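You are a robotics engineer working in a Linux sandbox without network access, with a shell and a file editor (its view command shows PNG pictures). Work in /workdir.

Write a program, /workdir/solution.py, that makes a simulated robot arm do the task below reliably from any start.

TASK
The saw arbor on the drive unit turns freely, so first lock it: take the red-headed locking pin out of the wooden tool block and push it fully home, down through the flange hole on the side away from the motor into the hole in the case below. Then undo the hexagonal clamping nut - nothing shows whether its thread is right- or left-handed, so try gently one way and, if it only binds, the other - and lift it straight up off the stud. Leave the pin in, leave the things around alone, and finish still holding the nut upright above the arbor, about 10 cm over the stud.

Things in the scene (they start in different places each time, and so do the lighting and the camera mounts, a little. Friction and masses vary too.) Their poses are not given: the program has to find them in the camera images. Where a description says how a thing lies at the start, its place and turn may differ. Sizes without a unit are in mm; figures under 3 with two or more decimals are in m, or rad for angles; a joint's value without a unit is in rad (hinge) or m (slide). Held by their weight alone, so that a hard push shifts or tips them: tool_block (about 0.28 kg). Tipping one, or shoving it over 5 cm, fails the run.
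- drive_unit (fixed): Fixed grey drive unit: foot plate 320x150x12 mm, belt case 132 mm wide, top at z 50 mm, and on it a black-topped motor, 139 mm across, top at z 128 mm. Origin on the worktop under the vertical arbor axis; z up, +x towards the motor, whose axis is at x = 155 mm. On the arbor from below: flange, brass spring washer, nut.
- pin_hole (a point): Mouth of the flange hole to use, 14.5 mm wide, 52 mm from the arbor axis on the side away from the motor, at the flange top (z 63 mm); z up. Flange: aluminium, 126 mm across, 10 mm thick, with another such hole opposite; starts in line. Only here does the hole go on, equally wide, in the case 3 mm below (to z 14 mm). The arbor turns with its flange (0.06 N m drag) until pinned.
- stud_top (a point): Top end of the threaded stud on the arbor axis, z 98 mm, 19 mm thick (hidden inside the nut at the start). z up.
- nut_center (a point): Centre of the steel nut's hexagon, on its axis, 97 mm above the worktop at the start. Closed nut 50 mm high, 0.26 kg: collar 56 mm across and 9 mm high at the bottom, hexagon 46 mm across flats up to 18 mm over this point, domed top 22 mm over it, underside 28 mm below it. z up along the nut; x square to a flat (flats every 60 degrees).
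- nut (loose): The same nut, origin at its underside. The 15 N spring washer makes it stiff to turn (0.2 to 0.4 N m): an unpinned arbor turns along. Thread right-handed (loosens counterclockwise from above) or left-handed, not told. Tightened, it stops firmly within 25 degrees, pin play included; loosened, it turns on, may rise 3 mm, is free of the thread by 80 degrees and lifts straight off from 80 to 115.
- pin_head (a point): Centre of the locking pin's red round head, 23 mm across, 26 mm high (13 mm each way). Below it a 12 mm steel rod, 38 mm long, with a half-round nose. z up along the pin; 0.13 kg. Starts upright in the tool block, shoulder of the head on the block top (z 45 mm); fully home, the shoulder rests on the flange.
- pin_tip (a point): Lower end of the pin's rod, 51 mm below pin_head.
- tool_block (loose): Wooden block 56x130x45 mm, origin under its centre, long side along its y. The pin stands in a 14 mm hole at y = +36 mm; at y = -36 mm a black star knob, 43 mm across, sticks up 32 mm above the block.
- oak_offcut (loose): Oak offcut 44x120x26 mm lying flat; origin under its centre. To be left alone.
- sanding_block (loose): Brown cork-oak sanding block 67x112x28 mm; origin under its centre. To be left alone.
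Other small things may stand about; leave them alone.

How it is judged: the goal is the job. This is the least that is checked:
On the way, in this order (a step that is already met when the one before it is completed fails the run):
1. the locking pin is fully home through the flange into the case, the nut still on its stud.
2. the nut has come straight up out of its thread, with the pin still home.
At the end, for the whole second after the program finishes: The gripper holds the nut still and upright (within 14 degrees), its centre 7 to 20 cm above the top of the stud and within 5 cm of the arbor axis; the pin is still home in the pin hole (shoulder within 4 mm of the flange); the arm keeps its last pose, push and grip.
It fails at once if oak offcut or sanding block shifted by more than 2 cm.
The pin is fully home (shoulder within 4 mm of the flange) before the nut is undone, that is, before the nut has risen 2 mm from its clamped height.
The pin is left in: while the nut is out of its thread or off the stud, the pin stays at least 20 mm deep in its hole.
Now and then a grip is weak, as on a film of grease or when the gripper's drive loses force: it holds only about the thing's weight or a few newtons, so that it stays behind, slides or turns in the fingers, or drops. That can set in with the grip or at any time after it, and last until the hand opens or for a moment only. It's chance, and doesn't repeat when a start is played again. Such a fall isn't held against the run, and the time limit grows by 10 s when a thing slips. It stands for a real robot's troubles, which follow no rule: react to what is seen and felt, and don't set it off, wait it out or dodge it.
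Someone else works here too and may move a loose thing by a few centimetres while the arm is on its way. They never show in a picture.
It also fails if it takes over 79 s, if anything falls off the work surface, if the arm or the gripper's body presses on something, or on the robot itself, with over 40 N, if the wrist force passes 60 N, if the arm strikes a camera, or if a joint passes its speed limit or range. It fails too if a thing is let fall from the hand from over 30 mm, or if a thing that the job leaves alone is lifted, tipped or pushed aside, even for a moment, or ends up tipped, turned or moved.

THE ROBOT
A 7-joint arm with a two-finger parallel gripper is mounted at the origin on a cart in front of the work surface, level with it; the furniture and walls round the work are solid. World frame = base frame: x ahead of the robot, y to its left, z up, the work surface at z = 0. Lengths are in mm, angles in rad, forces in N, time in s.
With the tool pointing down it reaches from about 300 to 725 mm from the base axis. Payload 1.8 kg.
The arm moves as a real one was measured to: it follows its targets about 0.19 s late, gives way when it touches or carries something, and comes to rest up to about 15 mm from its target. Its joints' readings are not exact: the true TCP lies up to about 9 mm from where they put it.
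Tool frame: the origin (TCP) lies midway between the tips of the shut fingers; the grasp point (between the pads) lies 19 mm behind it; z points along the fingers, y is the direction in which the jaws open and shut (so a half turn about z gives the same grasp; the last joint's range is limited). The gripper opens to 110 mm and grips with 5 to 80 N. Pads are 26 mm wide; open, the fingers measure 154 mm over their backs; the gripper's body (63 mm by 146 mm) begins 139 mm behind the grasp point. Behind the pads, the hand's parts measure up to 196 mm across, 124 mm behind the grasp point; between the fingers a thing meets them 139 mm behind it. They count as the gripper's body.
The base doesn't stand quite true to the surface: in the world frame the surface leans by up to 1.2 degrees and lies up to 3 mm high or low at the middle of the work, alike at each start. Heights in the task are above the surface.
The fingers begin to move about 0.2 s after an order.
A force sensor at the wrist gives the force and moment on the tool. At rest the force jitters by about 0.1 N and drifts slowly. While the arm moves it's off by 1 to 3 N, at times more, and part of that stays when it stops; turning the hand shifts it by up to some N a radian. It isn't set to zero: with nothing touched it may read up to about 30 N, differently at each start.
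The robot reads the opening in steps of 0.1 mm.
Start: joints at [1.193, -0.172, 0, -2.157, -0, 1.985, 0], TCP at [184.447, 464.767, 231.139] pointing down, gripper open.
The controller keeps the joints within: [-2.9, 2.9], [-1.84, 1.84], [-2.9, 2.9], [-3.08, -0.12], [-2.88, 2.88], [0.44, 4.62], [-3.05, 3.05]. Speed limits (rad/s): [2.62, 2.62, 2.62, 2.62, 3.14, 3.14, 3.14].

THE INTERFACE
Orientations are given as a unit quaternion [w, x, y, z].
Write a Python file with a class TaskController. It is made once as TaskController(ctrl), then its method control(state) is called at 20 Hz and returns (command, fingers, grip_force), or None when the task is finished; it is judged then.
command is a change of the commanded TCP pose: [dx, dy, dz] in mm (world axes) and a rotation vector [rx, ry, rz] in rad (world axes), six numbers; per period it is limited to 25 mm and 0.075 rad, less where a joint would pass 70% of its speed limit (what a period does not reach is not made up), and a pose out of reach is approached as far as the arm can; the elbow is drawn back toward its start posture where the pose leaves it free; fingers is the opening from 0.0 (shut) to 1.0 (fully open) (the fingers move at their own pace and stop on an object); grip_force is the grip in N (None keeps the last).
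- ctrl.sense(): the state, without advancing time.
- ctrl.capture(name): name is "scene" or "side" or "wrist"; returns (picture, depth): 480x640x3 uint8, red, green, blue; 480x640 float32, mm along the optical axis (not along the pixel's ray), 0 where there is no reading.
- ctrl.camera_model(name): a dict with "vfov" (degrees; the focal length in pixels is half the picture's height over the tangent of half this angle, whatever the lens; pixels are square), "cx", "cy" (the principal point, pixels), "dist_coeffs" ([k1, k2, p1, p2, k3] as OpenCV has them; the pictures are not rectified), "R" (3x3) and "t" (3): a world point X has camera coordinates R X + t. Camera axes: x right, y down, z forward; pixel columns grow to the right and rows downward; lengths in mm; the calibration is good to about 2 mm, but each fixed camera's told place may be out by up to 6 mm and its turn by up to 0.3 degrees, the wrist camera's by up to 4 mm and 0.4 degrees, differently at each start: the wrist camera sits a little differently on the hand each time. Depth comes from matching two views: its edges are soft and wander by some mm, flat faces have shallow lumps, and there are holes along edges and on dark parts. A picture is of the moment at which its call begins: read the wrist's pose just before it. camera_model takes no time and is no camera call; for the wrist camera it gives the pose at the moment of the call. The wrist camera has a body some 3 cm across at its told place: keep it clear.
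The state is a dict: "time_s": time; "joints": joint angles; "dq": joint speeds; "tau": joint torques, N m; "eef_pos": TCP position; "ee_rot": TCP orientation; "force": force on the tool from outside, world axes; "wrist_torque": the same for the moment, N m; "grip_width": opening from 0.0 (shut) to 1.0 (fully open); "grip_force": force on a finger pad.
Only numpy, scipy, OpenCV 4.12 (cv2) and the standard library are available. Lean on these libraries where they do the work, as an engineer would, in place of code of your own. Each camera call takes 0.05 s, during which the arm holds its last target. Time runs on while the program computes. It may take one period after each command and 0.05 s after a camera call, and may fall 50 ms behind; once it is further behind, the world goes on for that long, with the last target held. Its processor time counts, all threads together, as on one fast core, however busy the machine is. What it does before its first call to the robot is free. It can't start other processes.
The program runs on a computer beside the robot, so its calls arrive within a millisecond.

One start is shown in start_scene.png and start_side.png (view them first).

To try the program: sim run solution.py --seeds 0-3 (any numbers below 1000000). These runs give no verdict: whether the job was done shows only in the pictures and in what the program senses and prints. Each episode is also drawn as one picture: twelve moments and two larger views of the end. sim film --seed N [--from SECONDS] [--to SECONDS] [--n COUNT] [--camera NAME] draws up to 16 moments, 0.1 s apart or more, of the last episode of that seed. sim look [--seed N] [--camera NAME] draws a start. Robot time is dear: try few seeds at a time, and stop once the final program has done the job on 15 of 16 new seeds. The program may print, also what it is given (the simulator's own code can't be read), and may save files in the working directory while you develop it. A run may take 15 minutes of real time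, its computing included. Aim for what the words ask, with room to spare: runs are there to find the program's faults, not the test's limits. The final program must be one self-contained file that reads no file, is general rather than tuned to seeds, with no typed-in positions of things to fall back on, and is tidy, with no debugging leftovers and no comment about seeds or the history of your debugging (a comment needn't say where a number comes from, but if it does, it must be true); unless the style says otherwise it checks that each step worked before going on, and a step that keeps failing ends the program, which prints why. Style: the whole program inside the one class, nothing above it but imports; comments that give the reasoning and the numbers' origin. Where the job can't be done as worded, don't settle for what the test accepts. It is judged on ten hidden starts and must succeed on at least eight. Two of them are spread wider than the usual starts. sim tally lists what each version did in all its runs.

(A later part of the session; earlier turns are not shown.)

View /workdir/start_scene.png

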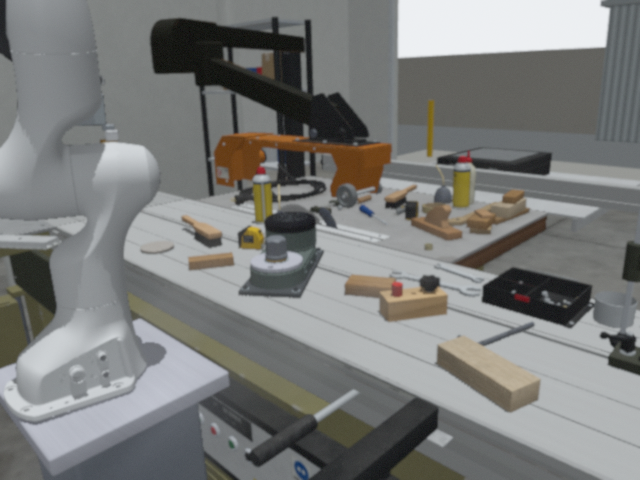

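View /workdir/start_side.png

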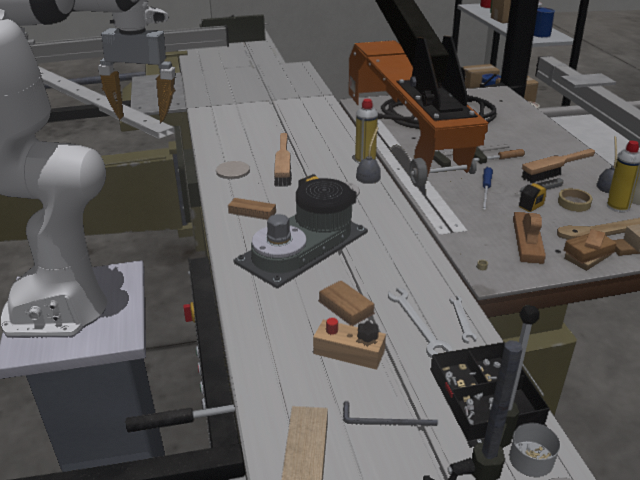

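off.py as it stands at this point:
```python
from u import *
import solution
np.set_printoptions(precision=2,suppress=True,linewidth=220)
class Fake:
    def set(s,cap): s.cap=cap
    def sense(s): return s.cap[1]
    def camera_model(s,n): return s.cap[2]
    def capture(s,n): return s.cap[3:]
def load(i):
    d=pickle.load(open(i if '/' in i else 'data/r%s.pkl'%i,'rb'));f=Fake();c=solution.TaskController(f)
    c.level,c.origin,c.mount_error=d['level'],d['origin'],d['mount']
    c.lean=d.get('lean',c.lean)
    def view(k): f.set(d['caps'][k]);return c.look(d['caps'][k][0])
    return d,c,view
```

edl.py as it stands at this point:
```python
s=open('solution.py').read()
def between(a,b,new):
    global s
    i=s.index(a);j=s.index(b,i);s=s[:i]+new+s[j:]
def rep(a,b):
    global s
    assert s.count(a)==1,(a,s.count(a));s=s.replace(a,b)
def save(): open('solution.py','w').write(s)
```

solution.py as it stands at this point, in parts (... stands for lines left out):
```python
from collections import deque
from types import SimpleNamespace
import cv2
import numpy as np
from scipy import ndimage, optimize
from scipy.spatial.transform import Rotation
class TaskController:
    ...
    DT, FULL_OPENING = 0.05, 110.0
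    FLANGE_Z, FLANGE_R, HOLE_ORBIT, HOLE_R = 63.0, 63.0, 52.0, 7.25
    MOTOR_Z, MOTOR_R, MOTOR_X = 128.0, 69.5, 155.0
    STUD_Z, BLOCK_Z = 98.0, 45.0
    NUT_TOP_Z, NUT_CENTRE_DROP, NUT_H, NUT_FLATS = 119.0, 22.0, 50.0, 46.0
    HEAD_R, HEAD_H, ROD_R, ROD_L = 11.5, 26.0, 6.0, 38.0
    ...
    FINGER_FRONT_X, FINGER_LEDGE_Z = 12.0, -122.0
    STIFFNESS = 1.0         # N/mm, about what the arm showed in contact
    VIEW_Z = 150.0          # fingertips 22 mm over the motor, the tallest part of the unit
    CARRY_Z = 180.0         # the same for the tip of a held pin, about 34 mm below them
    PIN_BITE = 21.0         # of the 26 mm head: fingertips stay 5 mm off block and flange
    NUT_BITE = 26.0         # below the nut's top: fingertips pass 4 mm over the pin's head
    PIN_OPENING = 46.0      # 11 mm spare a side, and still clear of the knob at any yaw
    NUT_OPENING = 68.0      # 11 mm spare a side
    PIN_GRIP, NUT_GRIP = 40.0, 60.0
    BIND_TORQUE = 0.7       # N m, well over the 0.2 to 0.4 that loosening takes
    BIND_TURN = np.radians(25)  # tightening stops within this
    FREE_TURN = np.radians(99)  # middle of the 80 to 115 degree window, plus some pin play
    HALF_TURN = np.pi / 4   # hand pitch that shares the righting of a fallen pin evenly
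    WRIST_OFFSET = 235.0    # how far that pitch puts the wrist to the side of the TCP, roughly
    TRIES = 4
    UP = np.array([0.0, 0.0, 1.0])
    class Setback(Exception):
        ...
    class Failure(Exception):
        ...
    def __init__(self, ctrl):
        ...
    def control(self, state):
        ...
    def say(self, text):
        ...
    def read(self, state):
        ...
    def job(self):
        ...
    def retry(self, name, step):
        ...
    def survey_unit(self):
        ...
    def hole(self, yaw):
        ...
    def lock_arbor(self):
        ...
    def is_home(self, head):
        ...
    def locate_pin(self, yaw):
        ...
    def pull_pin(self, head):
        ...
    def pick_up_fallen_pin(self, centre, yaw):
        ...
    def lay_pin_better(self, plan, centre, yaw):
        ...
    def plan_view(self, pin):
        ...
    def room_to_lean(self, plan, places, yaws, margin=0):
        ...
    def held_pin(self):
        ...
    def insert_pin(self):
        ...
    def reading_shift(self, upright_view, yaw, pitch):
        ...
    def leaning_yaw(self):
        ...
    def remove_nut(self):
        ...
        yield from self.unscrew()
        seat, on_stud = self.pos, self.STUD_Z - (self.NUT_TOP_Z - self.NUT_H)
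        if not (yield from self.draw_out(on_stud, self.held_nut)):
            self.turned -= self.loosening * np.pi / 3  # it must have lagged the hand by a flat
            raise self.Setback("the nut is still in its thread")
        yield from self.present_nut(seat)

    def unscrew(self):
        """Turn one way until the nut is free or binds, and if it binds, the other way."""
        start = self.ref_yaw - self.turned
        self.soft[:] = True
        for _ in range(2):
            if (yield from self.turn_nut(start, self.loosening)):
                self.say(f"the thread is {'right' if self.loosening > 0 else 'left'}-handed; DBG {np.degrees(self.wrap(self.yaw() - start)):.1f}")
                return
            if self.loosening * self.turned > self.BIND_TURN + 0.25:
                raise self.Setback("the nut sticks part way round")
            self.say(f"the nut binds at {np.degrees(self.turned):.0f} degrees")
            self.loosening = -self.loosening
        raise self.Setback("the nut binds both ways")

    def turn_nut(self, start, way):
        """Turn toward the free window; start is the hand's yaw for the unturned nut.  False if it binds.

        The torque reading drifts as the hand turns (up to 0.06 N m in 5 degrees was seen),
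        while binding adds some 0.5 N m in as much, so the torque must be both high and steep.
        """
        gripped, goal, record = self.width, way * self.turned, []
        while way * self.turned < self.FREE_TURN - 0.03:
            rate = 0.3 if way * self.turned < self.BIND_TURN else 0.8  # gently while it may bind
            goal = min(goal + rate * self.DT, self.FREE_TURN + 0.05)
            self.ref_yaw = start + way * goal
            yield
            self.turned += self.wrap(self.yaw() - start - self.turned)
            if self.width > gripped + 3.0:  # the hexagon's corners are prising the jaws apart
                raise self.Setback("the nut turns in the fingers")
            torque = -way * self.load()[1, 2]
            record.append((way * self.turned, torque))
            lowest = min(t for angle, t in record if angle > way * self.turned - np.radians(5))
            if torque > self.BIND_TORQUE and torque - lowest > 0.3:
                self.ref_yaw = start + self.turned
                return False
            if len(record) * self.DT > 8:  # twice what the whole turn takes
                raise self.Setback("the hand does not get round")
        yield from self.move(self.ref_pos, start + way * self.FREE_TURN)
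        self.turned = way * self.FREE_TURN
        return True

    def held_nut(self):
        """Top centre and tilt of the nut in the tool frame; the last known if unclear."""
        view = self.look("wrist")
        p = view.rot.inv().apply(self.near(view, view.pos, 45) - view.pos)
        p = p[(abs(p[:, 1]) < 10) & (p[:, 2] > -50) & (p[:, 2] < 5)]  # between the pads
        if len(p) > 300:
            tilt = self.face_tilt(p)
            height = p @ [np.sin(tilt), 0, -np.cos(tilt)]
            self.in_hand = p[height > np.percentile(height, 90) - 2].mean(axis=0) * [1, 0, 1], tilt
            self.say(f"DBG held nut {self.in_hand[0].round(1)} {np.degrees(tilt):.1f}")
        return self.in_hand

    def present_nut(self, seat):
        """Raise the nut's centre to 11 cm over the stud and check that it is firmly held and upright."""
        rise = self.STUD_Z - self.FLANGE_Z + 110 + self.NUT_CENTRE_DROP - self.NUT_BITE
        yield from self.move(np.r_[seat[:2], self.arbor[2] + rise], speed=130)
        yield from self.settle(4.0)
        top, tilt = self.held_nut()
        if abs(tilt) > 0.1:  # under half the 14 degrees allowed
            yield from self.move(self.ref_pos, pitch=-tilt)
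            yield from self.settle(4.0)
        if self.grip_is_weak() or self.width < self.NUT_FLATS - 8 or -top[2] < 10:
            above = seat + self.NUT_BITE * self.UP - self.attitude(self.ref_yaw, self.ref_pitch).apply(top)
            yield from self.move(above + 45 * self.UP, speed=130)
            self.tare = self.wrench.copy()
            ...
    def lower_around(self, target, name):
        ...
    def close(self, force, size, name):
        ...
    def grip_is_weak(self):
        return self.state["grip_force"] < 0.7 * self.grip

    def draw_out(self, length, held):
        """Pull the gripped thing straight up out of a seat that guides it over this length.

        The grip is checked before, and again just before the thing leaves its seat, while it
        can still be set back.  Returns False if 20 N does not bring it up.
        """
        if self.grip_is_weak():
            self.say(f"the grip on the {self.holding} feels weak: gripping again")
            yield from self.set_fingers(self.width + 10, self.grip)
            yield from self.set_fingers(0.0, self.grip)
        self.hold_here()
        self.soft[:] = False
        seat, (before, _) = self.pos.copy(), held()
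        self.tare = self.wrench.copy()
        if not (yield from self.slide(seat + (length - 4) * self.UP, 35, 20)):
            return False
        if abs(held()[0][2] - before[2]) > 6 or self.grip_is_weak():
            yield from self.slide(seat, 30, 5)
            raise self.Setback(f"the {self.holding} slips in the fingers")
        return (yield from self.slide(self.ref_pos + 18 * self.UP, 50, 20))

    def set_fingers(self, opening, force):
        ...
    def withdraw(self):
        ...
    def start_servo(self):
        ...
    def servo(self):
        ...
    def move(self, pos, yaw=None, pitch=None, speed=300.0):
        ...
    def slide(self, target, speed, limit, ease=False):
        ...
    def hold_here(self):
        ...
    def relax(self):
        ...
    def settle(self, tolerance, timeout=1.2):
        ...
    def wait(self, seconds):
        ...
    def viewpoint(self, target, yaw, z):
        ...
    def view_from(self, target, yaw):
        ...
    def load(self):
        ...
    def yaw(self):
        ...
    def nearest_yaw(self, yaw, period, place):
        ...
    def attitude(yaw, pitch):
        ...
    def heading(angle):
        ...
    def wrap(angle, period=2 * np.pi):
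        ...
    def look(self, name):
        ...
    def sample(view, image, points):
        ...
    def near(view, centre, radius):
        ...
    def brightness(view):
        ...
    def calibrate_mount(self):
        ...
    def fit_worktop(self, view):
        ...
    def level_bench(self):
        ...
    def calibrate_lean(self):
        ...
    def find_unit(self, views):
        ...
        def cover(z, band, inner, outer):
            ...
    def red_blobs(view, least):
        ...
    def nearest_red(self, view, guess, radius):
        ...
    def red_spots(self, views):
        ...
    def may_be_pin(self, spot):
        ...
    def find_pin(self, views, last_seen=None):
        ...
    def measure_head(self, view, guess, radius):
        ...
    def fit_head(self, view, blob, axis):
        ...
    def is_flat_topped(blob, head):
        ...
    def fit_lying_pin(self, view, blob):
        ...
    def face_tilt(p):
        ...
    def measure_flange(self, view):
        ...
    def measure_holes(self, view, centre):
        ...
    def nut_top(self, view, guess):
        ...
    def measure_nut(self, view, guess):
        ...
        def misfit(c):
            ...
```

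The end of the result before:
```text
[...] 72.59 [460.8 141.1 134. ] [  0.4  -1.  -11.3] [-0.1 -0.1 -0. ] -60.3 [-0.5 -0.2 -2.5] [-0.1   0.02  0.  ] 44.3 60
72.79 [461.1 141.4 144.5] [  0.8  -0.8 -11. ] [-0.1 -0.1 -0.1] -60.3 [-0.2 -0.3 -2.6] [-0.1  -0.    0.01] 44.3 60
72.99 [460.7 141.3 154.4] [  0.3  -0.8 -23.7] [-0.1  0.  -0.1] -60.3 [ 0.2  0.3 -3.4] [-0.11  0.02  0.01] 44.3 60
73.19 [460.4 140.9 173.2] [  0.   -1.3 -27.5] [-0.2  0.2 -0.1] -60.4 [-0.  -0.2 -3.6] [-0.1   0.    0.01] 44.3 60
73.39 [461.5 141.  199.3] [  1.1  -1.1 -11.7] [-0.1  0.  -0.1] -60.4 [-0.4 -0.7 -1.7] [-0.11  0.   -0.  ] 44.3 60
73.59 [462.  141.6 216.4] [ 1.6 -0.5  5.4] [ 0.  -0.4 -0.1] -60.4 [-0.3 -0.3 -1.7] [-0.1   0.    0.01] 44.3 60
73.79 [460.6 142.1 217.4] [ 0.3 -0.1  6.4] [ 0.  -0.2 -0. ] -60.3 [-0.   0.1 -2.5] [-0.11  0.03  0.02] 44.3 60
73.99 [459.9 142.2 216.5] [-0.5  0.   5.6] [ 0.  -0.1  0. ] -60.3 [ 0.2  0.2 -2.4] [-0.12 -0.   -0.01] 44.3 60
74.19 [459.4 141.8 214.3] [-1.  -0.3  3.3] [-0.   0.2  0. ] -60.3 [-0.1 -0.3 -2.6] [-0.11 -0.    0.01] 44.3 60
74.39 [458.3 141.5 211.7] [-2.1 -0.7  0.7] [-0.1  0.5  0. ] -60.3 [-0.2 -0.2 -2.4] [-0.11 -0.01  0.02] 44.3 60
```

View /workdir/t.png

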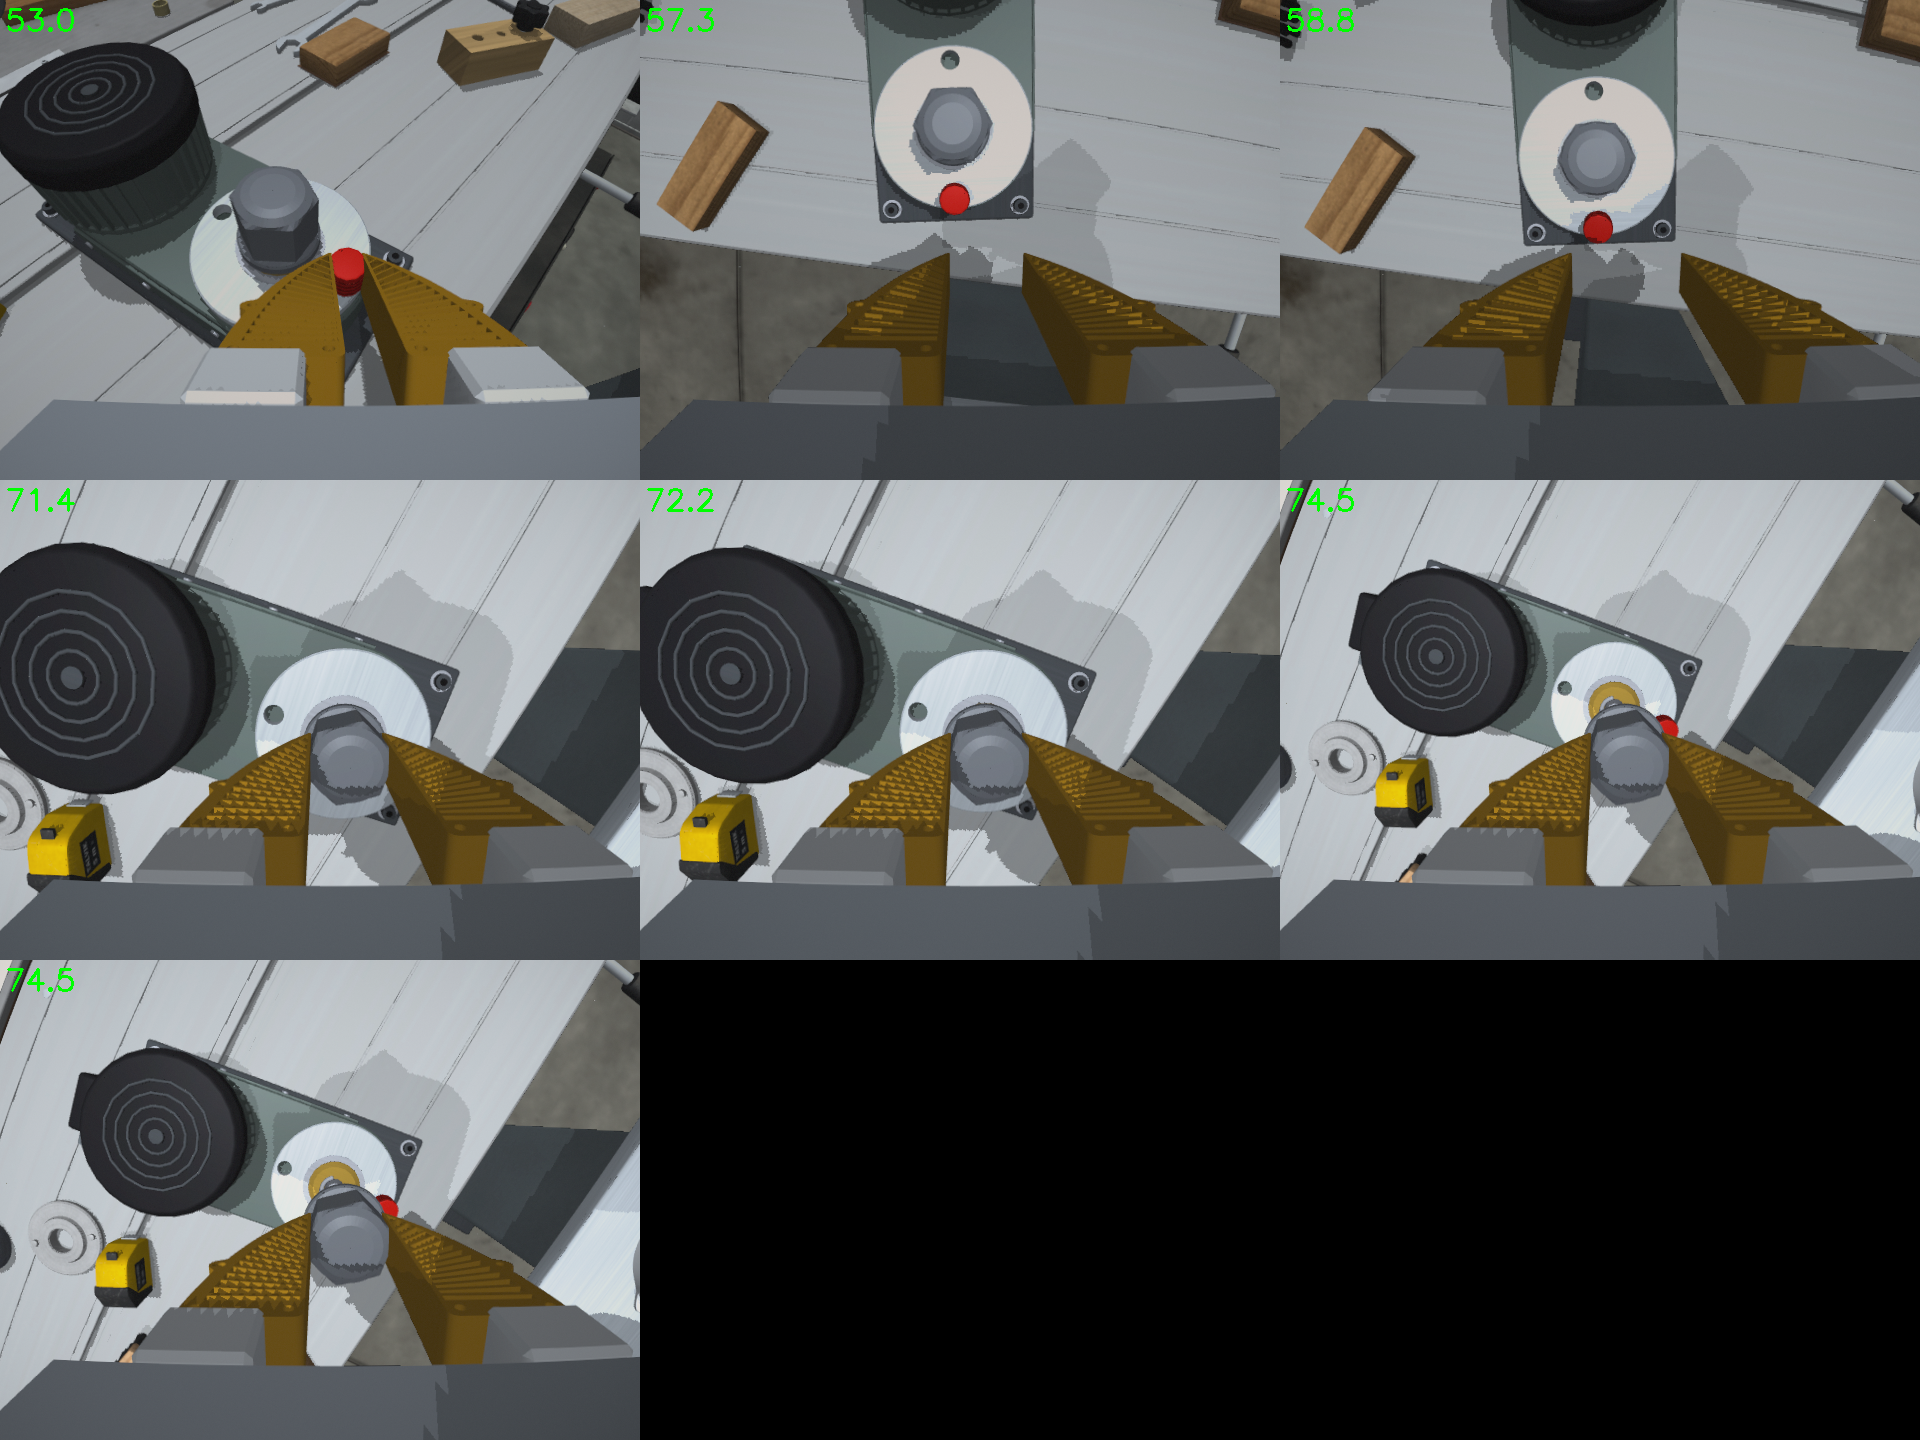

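```bash
cd /workdir; cat > a11.py <<'E'
from off import *
for f in sorted(glob.glob('data/r*')):
    d,c,view=load(f);c.say=lambda s:None;out=[]
    for k,cap in enumerate(d['caps']):
        if cap[0]=='wrist' and cap[1]['grip_force']>30 and cap[1]['grip_width']*110>40:
            v=view(k);c.look0=c.look;c.look=lambda n:v;top,_=c.held_nut();c.look=c.look0
            p=v.rot.inv().apply(c.near(v,v.pos,45)-v.pos)-top
            r=np.hypot(p[:,0],p[:,1]);m=(abs(p[:,1])<17)&(p[:,2]>2)&(p[:,2]<25)&(r>23)&(r<29)
            z=((r[m]-23)*np.exp(6j*np.arctan2(p[m,1],p[m,0]))).sum()
            out.append('%.0f(%d,%.2f)'%(-np.degrees(np.angle(z))/6,m.sum(),abs(z)/(r[m]-23).sum()))
    print(f,*out)
E
python3 a11.py
```

```text
data/r25657.pkl 0(277,0.34) 1(261,0.39) 0(376,0.54) 0(469,0.46)
data/r29071.pkl 1(252,0.29) 1(259,0.38) 0(261,0.35) 2(314,0.50) -1(306,0.48)
data/r30292.pkl 1(266,0.36) 2(346,0.50) 2(310,0.40) 2(351,0.48) 1(255,0.44)
data/r34295.pkl 1(238,0.29) 1(232,0.26) 0(289,0.47) 4(233,0.34) 1(269,0.57)
data/r34809.pkl -18(329,0.49) -18(439,0.59) -19(365,0.71) -18(380,0.69)
data/r42301.pkl -1(363,0.42) 0(336,0.53) 0(311,0.46) 1(221,0.36) 0(173,0.42)
data/r47181.pkl 0(251,0.39) 3(247,0.43) 2(264,0.46) 2(252,0.59)
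data/r54305.pkl -2(242,0.31) -2(237,0.33) -1(208,0.40) -4(182,0.37)
data/r55839.pkl 1(229,0.32) 0(233,0.31) 0(286,0.53) -0(181,0.35)
```

```bash
cd /workdir; cat > ed5.py <<'E'
from edl import *
import edl,re
between('    def unscrew','    def held_nut','''    def unscrew(self):
        """Turn one way until the nut is free or binds, and if it binds, the other way."""
        start = self.ref_yaw - self.turned  # the hand's yaw for an unturned nut
        self.soft[:] = True
        if not (yield from self.turn_nut(start)):
            if self.loosening * self.turned > 2 * self.BIND_TURN:
                raise self.Setback("the nut sticks part way round")
            self.say(f"the nut binds at {np.degrees(self.turned):.0f} degrees")
            self.loosening = -self.loosening
            if not (yield from self.turn_nut(start)):
                raise self.Setback("the nut binds both ways")
        self.turned = self.loosening * self.FREE_TURN
        yield from self.move(self.ref_pos, start + self.turned)
        twist = self.nut_twist()
        if abs(twist) > 0.12:  # 7 degrees; a nut that had not slipped read up to 4
            self.say(f"the nut has turned {np.degrees(twist):.0f} degrees in the fingers: making up for it")
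            yield from self.move(self.ref_pos, self.ref_yaw - twist)
            yield from self.wait(0.3)
        self.say(f"the nut is undone: its thread is {'right' if self.loosening > 0 else 'left'}-handed")

    def turn_nut(self, start):
        """Turn the supposed loosening way as far as the free window.  Returns False if the nut binds.

        The torque reading drifts as the hand turns (about 0.06 N m in 5 degrees was seen),
        while binding adds some 0.5 N m in as much, so the torque must be both high and steep.
        """
        way, gripped, regrips, record = self.loosening, self.width, 0, []
        goal = way * self.turned
        while way * self.turned < self.FREE_TURN - 0.03:
            rate = 0.3 if way * self.turned < self.BIND_TURN else 0.8  # gently while it may bind
            goal = min(goal + rate * self.DT, self.FREE_TURN + 0.05)
            self.ref_yaw = start + way * goal
            yield
            self.turned += self.wrap(self.yaw() - start - self.turned)
            torque = -way * self.load()[1, 2]
            record.append((way * self.turned, torque))
            lowest = min(t for angle, t in record if angle > way * self.turned - np.radians(5))
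            if torque > self.BIND_TORQUE and torque - lowest > 0.3:
                self.ref_yaw = start + self.turned
                return False
            if self.grip_is_weak() and regrips < 2:  # a weak grip would turn on round a bound nut
                self.ref_yaw, goal, regrips = start + self.turned, way * self.turned, regrips + 1
                yield from self.regrip()
            elif self.grip_is_weak() or self.width > gripped + 3:  # its corners prise the jaws apart
                raise self.Setback("the nut turns in the fingers")
            if len(record) * self.DT > 10:  # twice what the longest turn takes
                raise self.Setback("the hand does not get round")
        return True

    def nut_twist(self):
        """How far the nut has turned in the jaws, from the corners that show between the pads."""
        top, _ = self.held_nut()
        view = self.look("wrist")
        x, y, z = (view.rot.inv().apply(self.near(view, view.pos, 45) - view.pos) - top).T
        beyond = np.hypot(x, y) - self.NUT_FLATS / 2
        corner = (abs(y) < 17) & (z > 2) & (z < 25) & (beyond > 0) & (beyond < 6)
        if corner.sum() < 100:
            return 0.0
        return -np.angle((beyond * np.exp(6j * np.arctan2(y, x)))[corner].sum()) / 6  # tool z points down

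''')
rep('''        if self.grip_is_weak():
            self.say(f"the grip on the {self.holding} feels weak: gripping again")
            yield from self.set_fingers(self.width + 10, self.grip)
            yield from self.set_fingers(0.0, self.grip)
''','''        if self.grip_is_weak():
            yield from self.regrip()
''')
rep('''        return self.state["grip_force"] < 0.7 * self.grip
''','''        """A sound grip reads what was ordered; the weak ones that were seen read about half."""
        return self.state["grip_force"] < 0.7 * self.grip

    def regrip(self):
        """Open a little and close again on a thing that still rests in its seat."""
        self.say(f"the grip on the {self.holding} feels weak: gripping again")
        yield from self.set_fingers(self.width + 10, self.grip)
        yield from self.set_fingers(0.0, self.grip)
''')
open('solution_dbg.py','w').write(edl.s)
edl.s=re.sub(r' *self\.say\(f"DBG.*\n','',edl.s)
save()
E
python3 ed5.py; grep -n DBG solution.py; awk 'length>118' solution.py; cat solution.py
```

```text
        x, y, swing = (a.ravel() for a in np.meshgrid(*[np.arange(-300, 301, 25)] * 2, [-2.1, -1.8, -1.5, 1.5, 1.8, 2.1]))
from collections import deque
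from types import SimpleNamespace

import cv2
import numpy as np
from scipy import ndimage, optimize
from scipy.spatial.transform import Rotation


class TaskController:
    """Pin the saw arbor, undo its nut and lift the nut off.

    The fixed cameras say roughly where things are; the wrist camera then measures each
    thing from close by, so that the errors of the joint readings mostly cancel.  Steps are
    generators that yield once per control period.  Every retry starts from a new look.

    All poses are in the bench frame (the world frame levelled so that the worktop is z = 0),
    in mm, rad, N and s.  The hand's attitude is a yaw (heading of tool x, the camera's side)
    and a pitch about the jaw axis (0 points down, positive leans the hand toward its yaw).
    """

    # Sizes from the task description.
    DT, FULL_OPENING = 0.05, 110.0
    FLANGE_Z, FLANGE_R, HOLE_ORBIT, HOLE_R = 63.0, 63.0, 52.0, 7.25
    MOTOR_Z, MOTOR_R, MOTOR_X = 128.0, 69.5, 155.0
    STUD_Z, BLOCK_Z = 98.0, 45.0
    NUT_TOP_Z, NUT_CENTRE_DROP, NUT_H, NUT_FLATS = 119.0, 22.0, 50.0, 46.0
    HEAD_R, HEAD_H, ROD_R, ROD_L = 11.5, 26.0, 6.0, 38.0

    # Tool-frame places of the fingers' camera-side faces and of the ledge at their roots,
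    # as the wrist camera's depth shows them.
    FINGER_FRONT_X, FINGER_LEDGE_Z = 12.0, -122.0

    STIFFNESS = 1.0         # N/mm, about what the arm showed in contact
    VIEW_Z = 150.0          # fingertips 22 mm over the motor, the tallest part of the unit
    CARRY_Z = 180.0         # the same for the tip of a held pin, about 34 mm below them
    PIN_BITE = 21.0         # of the 26 mm head: fingertips stay 5 mm off block and flange
    NUT_BITE = 26.0         # below the nut's top: fingertips pass 4 mm over the pin's head
    PIN_OPENING = 46.0      # 11 mm spare a side, and still clear of the knob at any yaw
    NUT_OPENING = 68.0      # 11 mm spare a side
    PIN_GRIP, NUT_GRIP = 40.0, 60.0
    BIND_TORQUE = 0.7       # N m, well over the 0.2 to 0.4 that loosening takes
    BIND_TURN = np.radians(25)  # tightening stops within this
    FREE_TURN = np.radians(99)  # middle of the 80 to 115 degree window, plus some pin play
    HALF_TURN = np.pi / 4   # hand pitch that shares the righting of a fallen pin evenly
    WRIST_OFFSET = 235.0    # how far that pitch puts the wrist to the side of the TCP, roughly
    TRIES = 4
    UP = np.array([0.0, 0.0, 1.0])

    class Setback(Exception):
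        """A step did not work, but may if the hand lets go and it is tried again."""

    class Failure(Exception):
        """The job cannot go on."""

    def __init__(self, ctrl):
        self.ctrl = ctrl
        self.rays, self.other_reds = {}, []
        self.level, self.origin = Rotation.identity(), np.zeros(3)
        self.lean, self.mount_error = Rotation.identity(), np.zeros(3)
        self.opening, self.grip = self.FULL_OPENING, self.PIN_GRIP
        self.holding = None  # name of the thing in the jaws
        self.script = self.job()

    def control(self, state):
        self.read(state)
        try:
            if self.holding and self.width < self.HEAD_R:
                # The jaws have shut on nothing: break off whatever step is under way.
                lost, self.holding = self.holding, None
                if lost == "pin":
                    self.pin_guess = self.pos * [1, 1, 0]
                self.script.throw(self.Setback(f"the {lost} has slipped out of the fingers"))
            else:
                next(self.script)
        except StopIteration:
            return None
        except (self.Setback, self.Failure) as reason:
            self.say(f"giving up: {reason}")
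            return None
        return self.servo(), self.opening / self.FULL_OPENING, self.grip

    def say(self, text):
        print(f"[{self.state['time_s']:5.1f} s] {text}")

    def read(self, state):
        self.state = state
        to_bench = self.level.inv()
        self.pos = to_bench.apply(state["eef_pos"] - self.origin)
        self.rot = self.lean * to_bench * Rotation.from_quat(state["ee_rot"], scalar_first=True)
        self.wrench = to_bench.apply([state["force"], state["wrist_torque"]])
        self.width = state["grip_width"] * self.FULL_OPENING

    # ------------------------------------------------------------------ the job

    def job(self):
        self.calibrate_mount()
        self.level_bench()
        views = [self.look("side"), self.look("scene")]
        self.arbor, self.hole_yaw = self.find_unit(views)
        self.pin_guess = self.find_pin(views)
        self.other_reds = [c for c in self.red_spots(views) if np.linalg.norm(c - self.pin_guess) > 40]
        self.work_yaw = self.nearest_yaw(self.hole_yaw, np.pi, self.arbor)
        self.start_servo()

        yield from self.move(self.viewpoint(self.arbor, self.work_yaw, self.CARRY_Z), self.work_yaw, speed=450)
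        yield from self.view_from(self.arbor, self.work_yaw)
        self.calibrate_lean()
        yield from self.survey_unit()
        self.case_yaw = self.hole_yaw  # the holes start in line, but the flange may get turned
        yield from self.retry("locking the arbor", self.lock_arbor)
        self.say("the pin is home")

        self.nut_guess = self.arbor + (self.NUT_TOP_Z - self.FLANGE_Z) * self.UP
        self.first_flat, self.turned, self.loosening = None, 0.0, 1
        yield from self.retry("taking the nut off", self.remove_nut)
        self.say("done: the pin is home and the nut is held above the arbor")

    def retry(self, name, step):
        for _ in range(self.TRIES):
            try:
                return (yield from step())
            except self.Setback as reason:
                self.say(f"{name}: {reason}")
                yield from self.withdraw()
        raise self.Failure(f"{name} failed {self.TRIES} times")

    def survey_unit(self):
        """Measure the arbor axis and the flange holes from straight above."""
        for swing in (0.0, 0.35, -0.35):  # turning the hand moves its shadow
            view = yield from self.view_from(self.arbor, self.work_yaw + swing)
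            centre = self.measure_flange(view)
            yaw = None if centre is None else self.measure_holes(view, centre)
            if yaw is not None:
                self.arbor, self.hole_yaw = centre, yaw
                return view
        raise self.Failure("cannot make out the flange and its holes")

    def hole(self, yaw):
        return self.arbor - self.HOLE_ORBIT * self.heading(yaw)

    # ------------------------------------------------------------------ the pin

    def lock_arbor(self):
        head, lying = yield from self.locate_pin(self.work_yaw)
        if lying is not None:
            yield from self.pick_up_fallen_pin(head, lying)
        elif self.is_home(head):
            return
        else:
            yield from self.pull_pin(head)
        yield from self.insert_pin()
        head, lying = yield from self.locate_pin(self.work_yaw)
        if lying is not None or not self.is_home(head):
            raise self.Setback("the pin is not home")

    def is_home(self, head):
        """Half the 4 mm allowed in height; sideways, the play plus the measuring error."""
        off = head - self.hole(self.case_yaw) - self.HEAD_H * self.UP
        return abs(off[2]) < 2.0 and np.hypot(*off[:2]) < 6.0

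    def locate_pin(self, yaw):
        """Look at the pin from above.

        Returns the centre of the head's top and None if it stands, or the head's centre and
        the heading from tip to head if it lies.
        """
        self.opening = self.PIN_OPENING
        for _ in range(self.TRIES + 2):
            # The camera goes 30 mm past the pin, which keeps the TCP near it for what follows.
            view = yield from self.view_from(self.pin_guess + 30 * self.heading(yaw), yaw)
            blob = self.nearest_red(view, self.pin_guess, 400)
            if blob is None:
                self.pin_guess = self.find_pin([self.look("side"), self.look("scene")], self.pin_guess)
                continue
            aimed, self.pin_guess = self.pin_guess, blob.centre
            if np.linalg.norm((blob.centre - aimed)[:2]) > 60:
                continue
            head = self.fit_head(view, blob, self.UP)
            if head is not None and self.is_flat_topped(blob, head):
                self.pin_guess = head
                return head, None
            yield from self.wait(0.3)
            again = self.nearest_red(self.look("wrist"), blob.centre, 3)  # None while it still rolls
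            pose = None if again is None else self.fit_lying_pin(view, blob)
            if pose is not None:
                return pose
        raise self.Setback("cannot make out the pin")

    def pull_pin(self, head):
        # The block may be moved at any time, so look again just above the pin and around it.
        for _ in range(3):
            yield from self.move(head + 18 * self.UP, self.work_yaw, speed=150)
            yield from self.settle(3.0)
            aim, head = head, self.measure_head(self.look("wrist"), head, 60)
            if head is None:
                raise self.Setback("lost sight of the pin")
            if np.linalg.norm(head - aim) < 6:
                break
        self.pin_guess = head
        yield from self.lower_around(head - self.PIN_BITE * self.UP, "pin")
        seen = self.measure_head(self.look("wrist"), head, 30)
        if seen is None or np.linalg.norm(seen - head) > 6:
            raise self.Setback("the pin is no longer between the fingers")
        yield from self.close(self.PIN_GRIP, 2 * self.HEAD_R, "pin")
        self.in_hand = -self.PIN_BITE * self.UP, 0.0
        if not (yield from self.draw_out(self.ROD_L, self.held_pin)):
            raise self.Setback("the pin does not come out")

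    def pick_up_fallen_pin(self, centre, yaw):
        """Grip the lying pin with the hand pitched 45 degrees over its head.

        Pitching 45 degrees the other way then holds it upright.  If the arm cannot lean that
        way where the pin lies, it is first laid down where the arm can.
        """
        plan = self.plan_view(centre)
        if not self.room_to_lean(plan, centre[None], np.array([yaw]))[0]:
            yield from self.lay_pin_better(plan, centre, yaw)
            centre, yaw = yield from self.locate_pin(self.ref_yaw)
            if yaw is None:
                raise self.Setback("the pin is not where it was laid")
        yaw = self.nearest_yaw(yaw, 2 * np.pi, centre)
        yield from self.move(np.r_[centre[:2], self.VIEW_Z], yaw)
        yield from self.move(centre + 45 * self.UP, yaw, self.HALF_TURN, speed=200)
        yield from self.settle(3.0)
        # The joint readings' error changes with the pitch, so look again from this pose.
        view = self.look("wrist")
        blob = self.nearest_red(view, centre, 30)
        if blob is None:
            raise self.Setback("the fallen pin has moved")
        top = self.fit_head(view, blob, self.heading(yaw))
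        if top is not None:
            centre = top - self.HEAD_H / 2 * self.heading(yaw)
        # With the TCP at the head's centre the pads' low corners clear the worktop by 2 mm.
        yield from self.lower_around(centre - 2 * self.heading(yaw), "fallen pin")
        yield from self.close(self.PIN_GRIP, 2 * self.HEAD_R, "pin")
        self.in_hand = self.rot.inv().apply(centre + self.HEAD_H / 2 * self.heading(yaw) - self.pos), self.HALF_TURN
        yield from self.move(np.r_[self.ref_pos[:2], self.VIEW_Z], speed=200)
        yield from self.move(np.r_[self.ref_pos[:2], self.CARRY_Z], pitch=0.0)

    def lay_pin_better(self, plan, centre, yaw):
        """Move the lying pin, gripped from straight above, to the nearest place with room to lean."""
        x, y, swing = (a.ravel() for a in np.meshgrid(*[np.arange(-300, 301, 25)] * 2, [-2.1, -1.8, -1.5, 1.5, 1.8, 2.1]))
        places = np.c_[centre[0] + x, centre[1] + y, np.full(len(x), plan.floor + self.HEAD_R)]
        yaws = np.arctan2(places[:, 1], places[:, 0]) + swing
        room = self.room_to_lean(plan, places, yaws, margin=15)
        if not room.any():
            raise self.Setback("there is no free place to turn the fallen pin in")
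        best = np.where(room, np.hypot(x, y) + 40 * abs(self.wrap(yaws - yaw)), np.inf).argmin()
        place, turn = places[best], self.wrap(yaws[best] - yaw)
        # Of the two equivalent grips, take the one that centres the turn in the last joint's range.
        grip_yaw = self.nearest_yaw(yaw + turn / 2, np.pi, centre) - turn / 2
        self.opening = 2 * self.HEAD_R + 14
        yield from self.move(np.r_[centre[:2], self.VIEW_Z], grip_yaw)
        yield from self.move(centre + 30 * self.UP, speed=200)
        yield from self.settle(3.0)
        bite = (self.HEAD_R - 4) * self.UP
        yield from self.lower_around(centre - bite, "fallen pin")
        yield from self.close(self.PIN_GRIP, 2 * self.HEAD_R, "pin")
        yield from self.move(np.r_[centre[:2], self.VIEW_Z])
        yield from self.move(np.r_[place[:2], self.VIEW_Z], grip_yaw + turn)
        yield from self.move(place + 20 * self.UP, speed=200)
        yield from self.settle(5.0)
        self.tare = self.wrench.copy()
        self.pin_guess = place
        yield from self.slide(place - bite - 15 * self.UP, 25, 4)
        yield from self.withdraw()

    def plan_view(self, pin):
        """Bare worktop and clutter in 10 mm cells, leaving out the hand and the pin."""
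        views = [self.look(name) for name in ("wrist", "side", "scene")]
        clouds = [v.points[::2, ::2].reshape(-1, 3) for v in views]
        floors = [np.median(p[abs(p[:, 2]) < 15, 2]) for p in clouds]  # each camera has its own height error
        p = np.vstack([cloud - floor * self.UP for cloud, floor in zip(clouds, floors)])
        p = p[(abs(p[:, 2] - 95) < 105) & (np.hypot(p[:, 0], p[:, 1]) < 1000)]
        hand = (np.linalg.norm((p - self.pos)[:, :2], axis=1) < 110) & (p[:, 2] > self.pos[2] - 20)
        own = (np.linalg.norm((p - pin)[:, :2], axis=1) < 60) & (p[:, 2] > 6) & (p[:, 2] < 2 * self.HEAD_R + 5)
        p = p[~hand & ~own]
        cells, index, count = np.unique(np.round(p[:, 0] / 10) + 1j * np.round(p[:, 1] / 10),
                                        return_inverse=True, return_counts=True)
        heights = np.bincount(index, p[:, 2]) / count
        cells = np.c_[10 * cells.real, 10 * cells.imag, heights][count > 1]
        return SimpleNamespace(bare=cells[cells[:, 2] <= 6], clutter=cells[cells[:, 2] > 6], floor=floors[0])

    def room_to_lean(self, plan, places, yaws, margin=0):
        """For each place of the pin's head and each yaw: can the hand lean that way there?"""
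        ahead = self.heading(yaws)
        wrist = np.linalg.norm((places + self.WRIST_OFFSET * ahead)[:, :2], axis=1)
        swing = abs(self.wrap(yaws - np.arctan2(places[:, 1], places[:, 0])))
< truncated lines 291-658 >
...return Rotation.from_euler("xyz", [np.pi, pitch, yaw])

    @staticmethod
    def heading(angle):
        return np.stack([np.cos(angle), np.sin(angle), np.zeros_like(angle)], axis=-1)

    @staticmethod
    def wrap(angle, period=2 * np.pi):
        return (angle + period / 2) % period - period / 2

    # ------------------------------------------------------------------ cameras

    def look(self, name):
        """Take a picture; each pixel gets a ray and a bench-frame point (NaN without depth)."""
        self.read(self.ctrl.sense())
        model = self.ctrl.camera_model(name)
        rgb, depth = self.ctrl.capture(name)
        rows, columns = depth.shape
        f = rows / 2 / np.tan(np.radians(model["vfov"]) / 2)
        K = np.array([[f, 0, model["cx"]], [0, f, model["cy"]], [0, 0, 1]])
        dist = np.asarray(model["dist_coeffs"], float)
        if name not in self.rays:
            pixels = np.dstack(np.meshgrid(np.arange(columns), np.arange(rows))).astype(np.float32)
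            flat = cv2.undistortPoints(pixels.reshape(-1, 1, 2), K, dist).reshape(rows, columns, 2)
            self.rays[name] = np.dstack([flat, np.ones_like(depth)])
        R = model["R"] @ self.level.as_matrix()
        eye = self.level.inv().apply(-model["R"].T @ model["t"] - self.origin)
        if name == "wrist":
            R = R @ self.lean.inv().as_matrix()
            eye = self.pos + self.lean.apply(eye - self.pos) - self.rot.apply(self.mount_error)
        rays = cv2.transform(self.rays[name], R.T)
        points = rays * np.where(depth > 0, depth, np.nan)[..., None] + eye.astype(np.float32)
        return SimpleNamespace(rgb=rgb, points=points, rays=rays, eye=eye, R=R, K=K, dist=dist,
                               pos=self.pos, rot=self.rot)

    @staticmethod
    def sample(view, image, points):
        """The image's values where these bench-frame points appear."""
        in_camera = (points.reshape(-1, 3) - view.eye) @ view.R.T
        pixels = cv2.projectPoints(in_camera, np.zeros(3), np.zeros(3), view.K, view.dist)[0][:, 0]
        return ndimage.map_coordinates(image, pixels.T[::-1], order=1, mode="nearest").reshape(points.shape[:-1])

    @staticmethod
    def near(view, centre, radius):
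        """The seen points within this distance of the vertical through the centre."""
        p = view.points
        x, y = float(centre[0]), float(centre[1])
        return p[(p[..., 0] - x) ** 2 + (p[..., 1] - y) ** 2 < radius ** 2].astype(float)

    @staticmethod
    def brightness(view):
        """Log brightness: an edge is as strong in shadow as in the light."""
        return cv2.GaussianBlur(np.log(cv2.cvtColor(view.rgb, cv2.COLOR_RGB2GRAY) + np.float32(10)), (0, 0), 0.7)

    def calibrate_mount(self):
        """Find the wrist camera's place error from three perpendicular faces of the open fingers."""
        view = self.look("wrist")
        p = view.rot.inv().apply(self.near(view, view.pos, 90) - view.pos)
        error = np.zeros(3)
        for _ in range(3):
            x, y, z = (p - error).T
            behind_pad = abs(y) - self.width / 2
            pad = (abs(z + 45) < 25) & (abs(x) < 6) & (abs(behind_pad) < 7)
            front = (abs(z + 75) < 25) & (abs(behind_pad - 9) < 5) & (abs(x - self.FINGER_FRONT_X) < 7)
            ledge = (abs(z - self.FINGER_LEDGE_Z) < 8) & (abs(behind_pad - 6) < 2.5) & (abs(x - 3) < 5)
            left, right = pad & (y < 0), pad & (y > 0)
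            if min(face.sum() for face in (left, right, front, ledge)) < 30:
                raise self.Setback("the wrist camera does not see the fingers")
            error += [np.median(x[front]) - self.FINGER_FRONT_X,
                      (np.median(y[left]) + np.median(y[right])) / 2,
                      np.median(z[ledge]) - self.FINGER_LEDGE_Z]
        self.mount_error = error
        self.eye_in_hand = view.rot.inv().apply(view.eye - view.pos) - error

    def fit_worktop(self, view):
        """The worktop's tilt and its height at the origin, from its part within reach."""
        p = view.points[::3, ::3].reshape(-1, 3).astype(float)
        reach = np.hypot(p[:, 0], p[:, 1])
        p = p[(reach > 330) & (reach < 780) & (abs(p[:, 2]) < 25)]
        if len(p) < 1000:
            raise self.Setback("the worktop is not in view")
        A, keep = np.c_[p[:, :2], np.ones(len(p))], np.ones(len(p), bool)
        for band in (10, 6, 4, 3, 3):
            plane = np.linalg.lstsq(A[keep], p[keep, 2], rcond=None)[0]
            keep = abs(A @ plane - p[:, 2]) < band
        return Rotation.from_rotvec([plane[1], -plane[0], 0]), plane[2] * self.UP

    def level_bench(self):
        self.level, self.origin = self.fit_worktop(self.look("side"))

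    def calibrate_lean(self):
        """Any tilt the wrist camera still sees in the worktop is the error of the hand's reading."""
        self.lean = self.fit_worktop(self.look("wrist"))[0].inv()

    def find_unit(self, views):
        """Match the heights of nut, flange and motor top in a plan view of 5 mm cells."""
        cell, span = 5.0, 1000.0
        p = np.vstack([v.points.reshape(-1, 3) for v in views])
        p = p[(p[:, 2] > self.FLANGE_Z - 8) & (p[:, 2] < self.MOTOR_Z + 12)]
        edges = np.arange(0, span + 1, cell), np.arange(-span, span + 1, cell)
        radius = cell * np.hypot(*np.mgrid[-14:15, -14:15])

        def cover(z, band, inner, outer):
            seen = np.histogram2d(*p[abs(p[:, 2] - z) < band, :2].T, edges)[0] > 0
            ring = ((radius >= inner) & (radius <= outer)).astype(np.float32)
            return cv2.filter2D(seen.astype(np.float32), -1, ring / ring.sum())

        arbor = cover(self.NUT_TOP_Z - 5, 9, 0, 25) * cover(self.FLANGE_Z, 5, 33, self.FLANGE_R)
        motor = cover(self.MOTOR_Z, 7, 0, self.MOTOR_R)
        cells = np.argwhere(arbor > 0.05)
        yaws = np.radians(np.arange(-180, 180, 2.0))
        at = cells[:, None] + self.heading(yaws)[:, :2] * self.MOTOR_X / cell
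        score = arbor[tuple(cells.T)][:, None] * ndimage.map_coordinates(motor, at.transpose(2, 0, 1), order=1)
        if score.size == 0 or score.max() < 0.04:
            raise self.Setback("the drive unit is not in view")
        i, j = np.unravel_index(score.argmax(), score.shape)
        return np.r_[(cells[i] + 0.5) * cell - [0, span], self.FLANGE_Z], yaws[j]

    @staticmethod
    def red_blobs(view, least):
        """Red patches of at least this many pixels.  Red has green and blue alike; wood does not."""
        r, g, b = np.moveaxis(view.rgb.astype(np.int16), -1, 0)
        red = (r - np.maximum(g, b) > 2 * abs(g - b) + 18) & (r > 1.3 * g)
        _, labels, stats, _ = cv2.connectedComponentsWithStats(red.astype(np.uint8))
        blobs = []
        for label in np.flatnonzero(stats[1:, cv2.CC_STAT_AREA] >= least) + 1:
            mask = labels == label
            p = view.points[mask].astype(float)
            p = p[np.isfinite(p[:, 0])]
            if len(p) >= least / 2:
                blobs.append(SimpleNamespace(points=p, centre=np.median(p, axis=0), rays=view.rays[mask]))
        return blobs

    def nearest_red(self, view, guess, radius):
        blobs = [b for b in self.red_blobs(view, 120)
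                 if np.linalg.norm(b.centre - guess) < radius and self.may_be_pin(b.centre)]
        return min(blobs, key=lambda b: np.linalg.norm(b.centre - guess), default=None)

    def red_spots(self, views):
        return [blob.centre for view in views for blob in self.red_blobs(view, 20)]

    def may_be_pin(self, spot):
        """Within reach, not below the worktop, and not another red thing seen at the start."""
        return (250 < np.hypot(*spot[:2]) < 800 and spot[2] > -10
                and all(np.linalg.norm(spot - other) > 30 for other in self.other_reds))

    def find_pin(self, views, last_seen=None):
        """At first, the red spot at the head's height with most block top around it; later, the nearest."""
        spots = [c for c in self.red_spots(views) if self.may_be_pin(c) and c[2] < self.VIEW_Z]
        if last_seen is None:
            spots = [c for c in spots if abs(c[2] - self.BLOCK_Z - self.HEAD_H / 2) < 17]
        if not spots:
            raise self.Setback("the pin is not in view")
        if last_seen is not None:
            return min(spots, key=lambda c: np.linalg.norm(c - last_seen))
        return max(spots, key=lambda c: (abs(self.near(views[0], c, 40)[:, 2] - self.BLOCK_Z) < 5).sum())

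    def measure_head(self, view, guess, radius):
        blob = self.nearest_red(view, guess, radius)
        return None if blob is None else self.fit_head(view, blob, self.UP)

    def fit_head(self, view, blob, axis):
        """Centre of the head's top face: depth gives its plane, the sharper red outline its place.

        Only the half of the outline away from the camera is the face's own rim; on the near
        half the side of the head shows.
        """
        along = blob.points @ axis
        level = np.median(along[abs(along - np.percentile(along, 80)) < 2.5])
        outline = view.eye + blob.rays * ((level - view.eye @ axis) / (blob.rays @ axis))[:, None]
        across = np.cross(axis, blob.centre - view.eye)
        across /= np.linalg.norm(across)
        plane = np.array([np.cross(across, axis), across])
        sides = self.heading(np.linspace(-1.5, 1.5, 15))[:, :2]
        extent = (outline @ plane.T @ sides.T).max(axis=0) - self.HEAD_R
        fit = optimize.least_squares(lambda c: sides @ c - extent, plane @ blob.centre, loss="soft_l1", f_scale=0.4)
        return fit.x @ plane + level * axis if np.median(abs(fit.fun)) < 1.5 else None

    @staticmethod
    def is_flat_topped(blob, head):
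        """Whether the head is level 9 mm out; on its side it falls away there in four of eight sectors."""
        off = blob.points - head
        radius = np.hypot(off[:, 0], off[:, 1])
        sector = np.floor(np.arctan2(off[:, 1], off[:, 0]) / (np.pi / 4))
        rings = [off[(sector == k) & (abs(radius - 9) < 1.2), 2] for k in range(-4, 4)]
        return sum(len(z) > 0 and abs(np.median(z)) < 1.5 for z in rings) >= 6

    def fit_lying_pin(self, view, blob):
        """Centre of the head and heading from tip to head, from two cylinders fitted to the depth."""
        z = np.percentile(blob.points[:, 2], 85) - self.HEAD_R
        centre = (view.eye + blob.rays * ((z - view.eye[2]) / blob.rays[:, 2:])).mean(axis=0)
        p = self.near(view, centre, 55)
        yaws = np.radians(np.arange(0, 360, 2.0))
        along = -(p - centre) @ self.heading(yaws).T
        radius = np.sqrt(np.maximum(((p - centre) ** 2).sum(axis=1)[:, None] - along ** 2, 0))
        beside = (along > self.HEAD_H / 2 + 4) & (along < self.HEAD_H / 2 + self.ROD_L - 6) & (p[:, 2:] > z - 3)
        # A rod has points on its own radius and none in the air just outside it.
        score = (beside & (abs(radius - self.ROD_R) < 2)).sum(axis=0) - (beside & (abs(radius - 11) < 2)).sum(axis=0)
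        if score.max() < 80:
            return None
        return centre, yaws[ndimage.gaussian_filter1d(score.astype(float), 2, mode="wrap").argmax()]

    @staticmethod
    def face_tilt(p):
        """Tilt about the jaw axis of the largest flat face among these tool-frame points."""
        tilts = np.radians(np.arange(-70, 70.1, 1.0))
        heights = (p - p.mean(axis=0))[:, [0, 2]] @ [np.sin(tilts), -np.cos(tilts)]
        counts = np.array([np.histogram(h, 400, (-40, 40))[0] for h in heights.T], float)
        return tilts[ndimage.gaussian_filter(counts, (1, 3)).max(axis=1).argmax()]

    def measure_flange(self, view):
        """Centre of the flange's top: its height from depth, its place from its bright rim."""
        p = self.near(view, self.arbor, 58)
        nut = p[abs(p[:, 2] - self.arbor[2] - self.NUT_TOP_Z + self.FLANGE_Z) < 18]
        if len(nut) < 500:
            return None
        centre = np.median(nut, axis=0)
        p = self.near(view, centre, 56)
        z = p[(np.linalg.norm(p[:, :2] - centre[:2], axis=1) > 38) & (abs(p[:, 2] - self.arbor[2]) < 18), 2]
        if len(z) < 1000:
            return None
        centre[2] = np.median(z)
        image = self.brightness(view)
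        spokes = self.heading(np.radians(np.arange(0, 360, 3.0)))
        for band in (6.0, 2.5):
            radii = self.FLANGE_R + np.arange(-band, band + 0.1, 0.25)
            profile = self.sample(view, image, centre + spokes[:, None] * radii[:, None])
            edge = radii[np.gradient(profile, axis=1).argmin(axis=1)]
            fit = optimize.least_squares(lambda c: spokes[:, :2] @ c[:2] + c[2] - edge,
                                         [0, 0, np.median(edge)], loss="cauchy", f_scale=0.4)
            centre[:2] += fit.x[:2]
        return centre if np.mean(abs(fit.fun) < 0.6) > 0.4 and abs(fit.x[2] - self.FLANGE_R) < 2 else None

    def measure_holes(self, view, centre):
        """Heading of the line through the flange's two dark holes."""
        yaws = self.hole_yaw + np.radians(np.arange(-30, 30, 0.25))
        spokes = self.heading(np.radians(np.arange(0, 360, 15.0)))
        image = self.brightness(view)
        score = 0
        for side in (-1, 1):
            holes = centre + side * self.HOLE_ORBIT * self.heading(yaws)[:, None]
            inner, outer = (self.sample(view, image, holes + (self.HOLE_R + step) * spokes) for step in (-1, 1))
            score = score + np.clip(outer - inner, -0.4, 0.4).mean(axis=1) / 2
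        return yaws[score.argmax()] if score.max() > 0.08 else None

    def nut_top(self, view, guess):
        """Centre of the flat of the nut's dome."""
        p = self.near(view, guess, 30)
        p = p[abs(p[:, 2] - guess[2]) < 15]
        if len(p) < 400:
            return None
        return p[abs(p[:, 2] - np.percentile(p[:, 2], 80)) < 2.5].mean(axis=0)

    def measure_nut(self, view, guess):
        """Top centre and the heading of a flat, from a hexagon fitted to the outline in depth."""
        top = self.nut_top(view, guess)
        if top is None:
            return None
        centre = top - 4 * self.UP  # the hexagon ends 4 mm lower
        angles = np.radians(np.arange(0, 360, 3.0))
        spokes = self.heading(angles)
        radii = np.arange(16, 34, 0.25)
        high = (view.points[..., 2] > top[2] - 14).astype(np.float32)
        high = cv2.morphologyEx(high, cv2.MORPH_CLOSE, np.ones((3, 3), np.uint8))
        edge = radii[0] + 0.25 * self.sample(view, high, centre + spokes[:, None] * radii[:, None]).sum(axis=1)

        def misfit(c):
            return spokes[:, :2] @ c[:2] + c[2] / np.cos(self.wrap(angles - c[3], np.pi / 3)) - edge

        flat = np.angle(-(edge * np.exp(6j * angles)).sum()) / 6
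        fit = optimize.least_squares(misfit, [0, 0, self.NUT_FLATS / 2, flat], loss="soft_l1", f_scale=0.5)
        if abs(fit.x[2] - self.NUT_FLATS / 2) > 2.5 or np.median(abs(fit.fun)) > 1.2:
            return None
        return top + np.r_[fit.x[:2], 0], fit.x[3]
```

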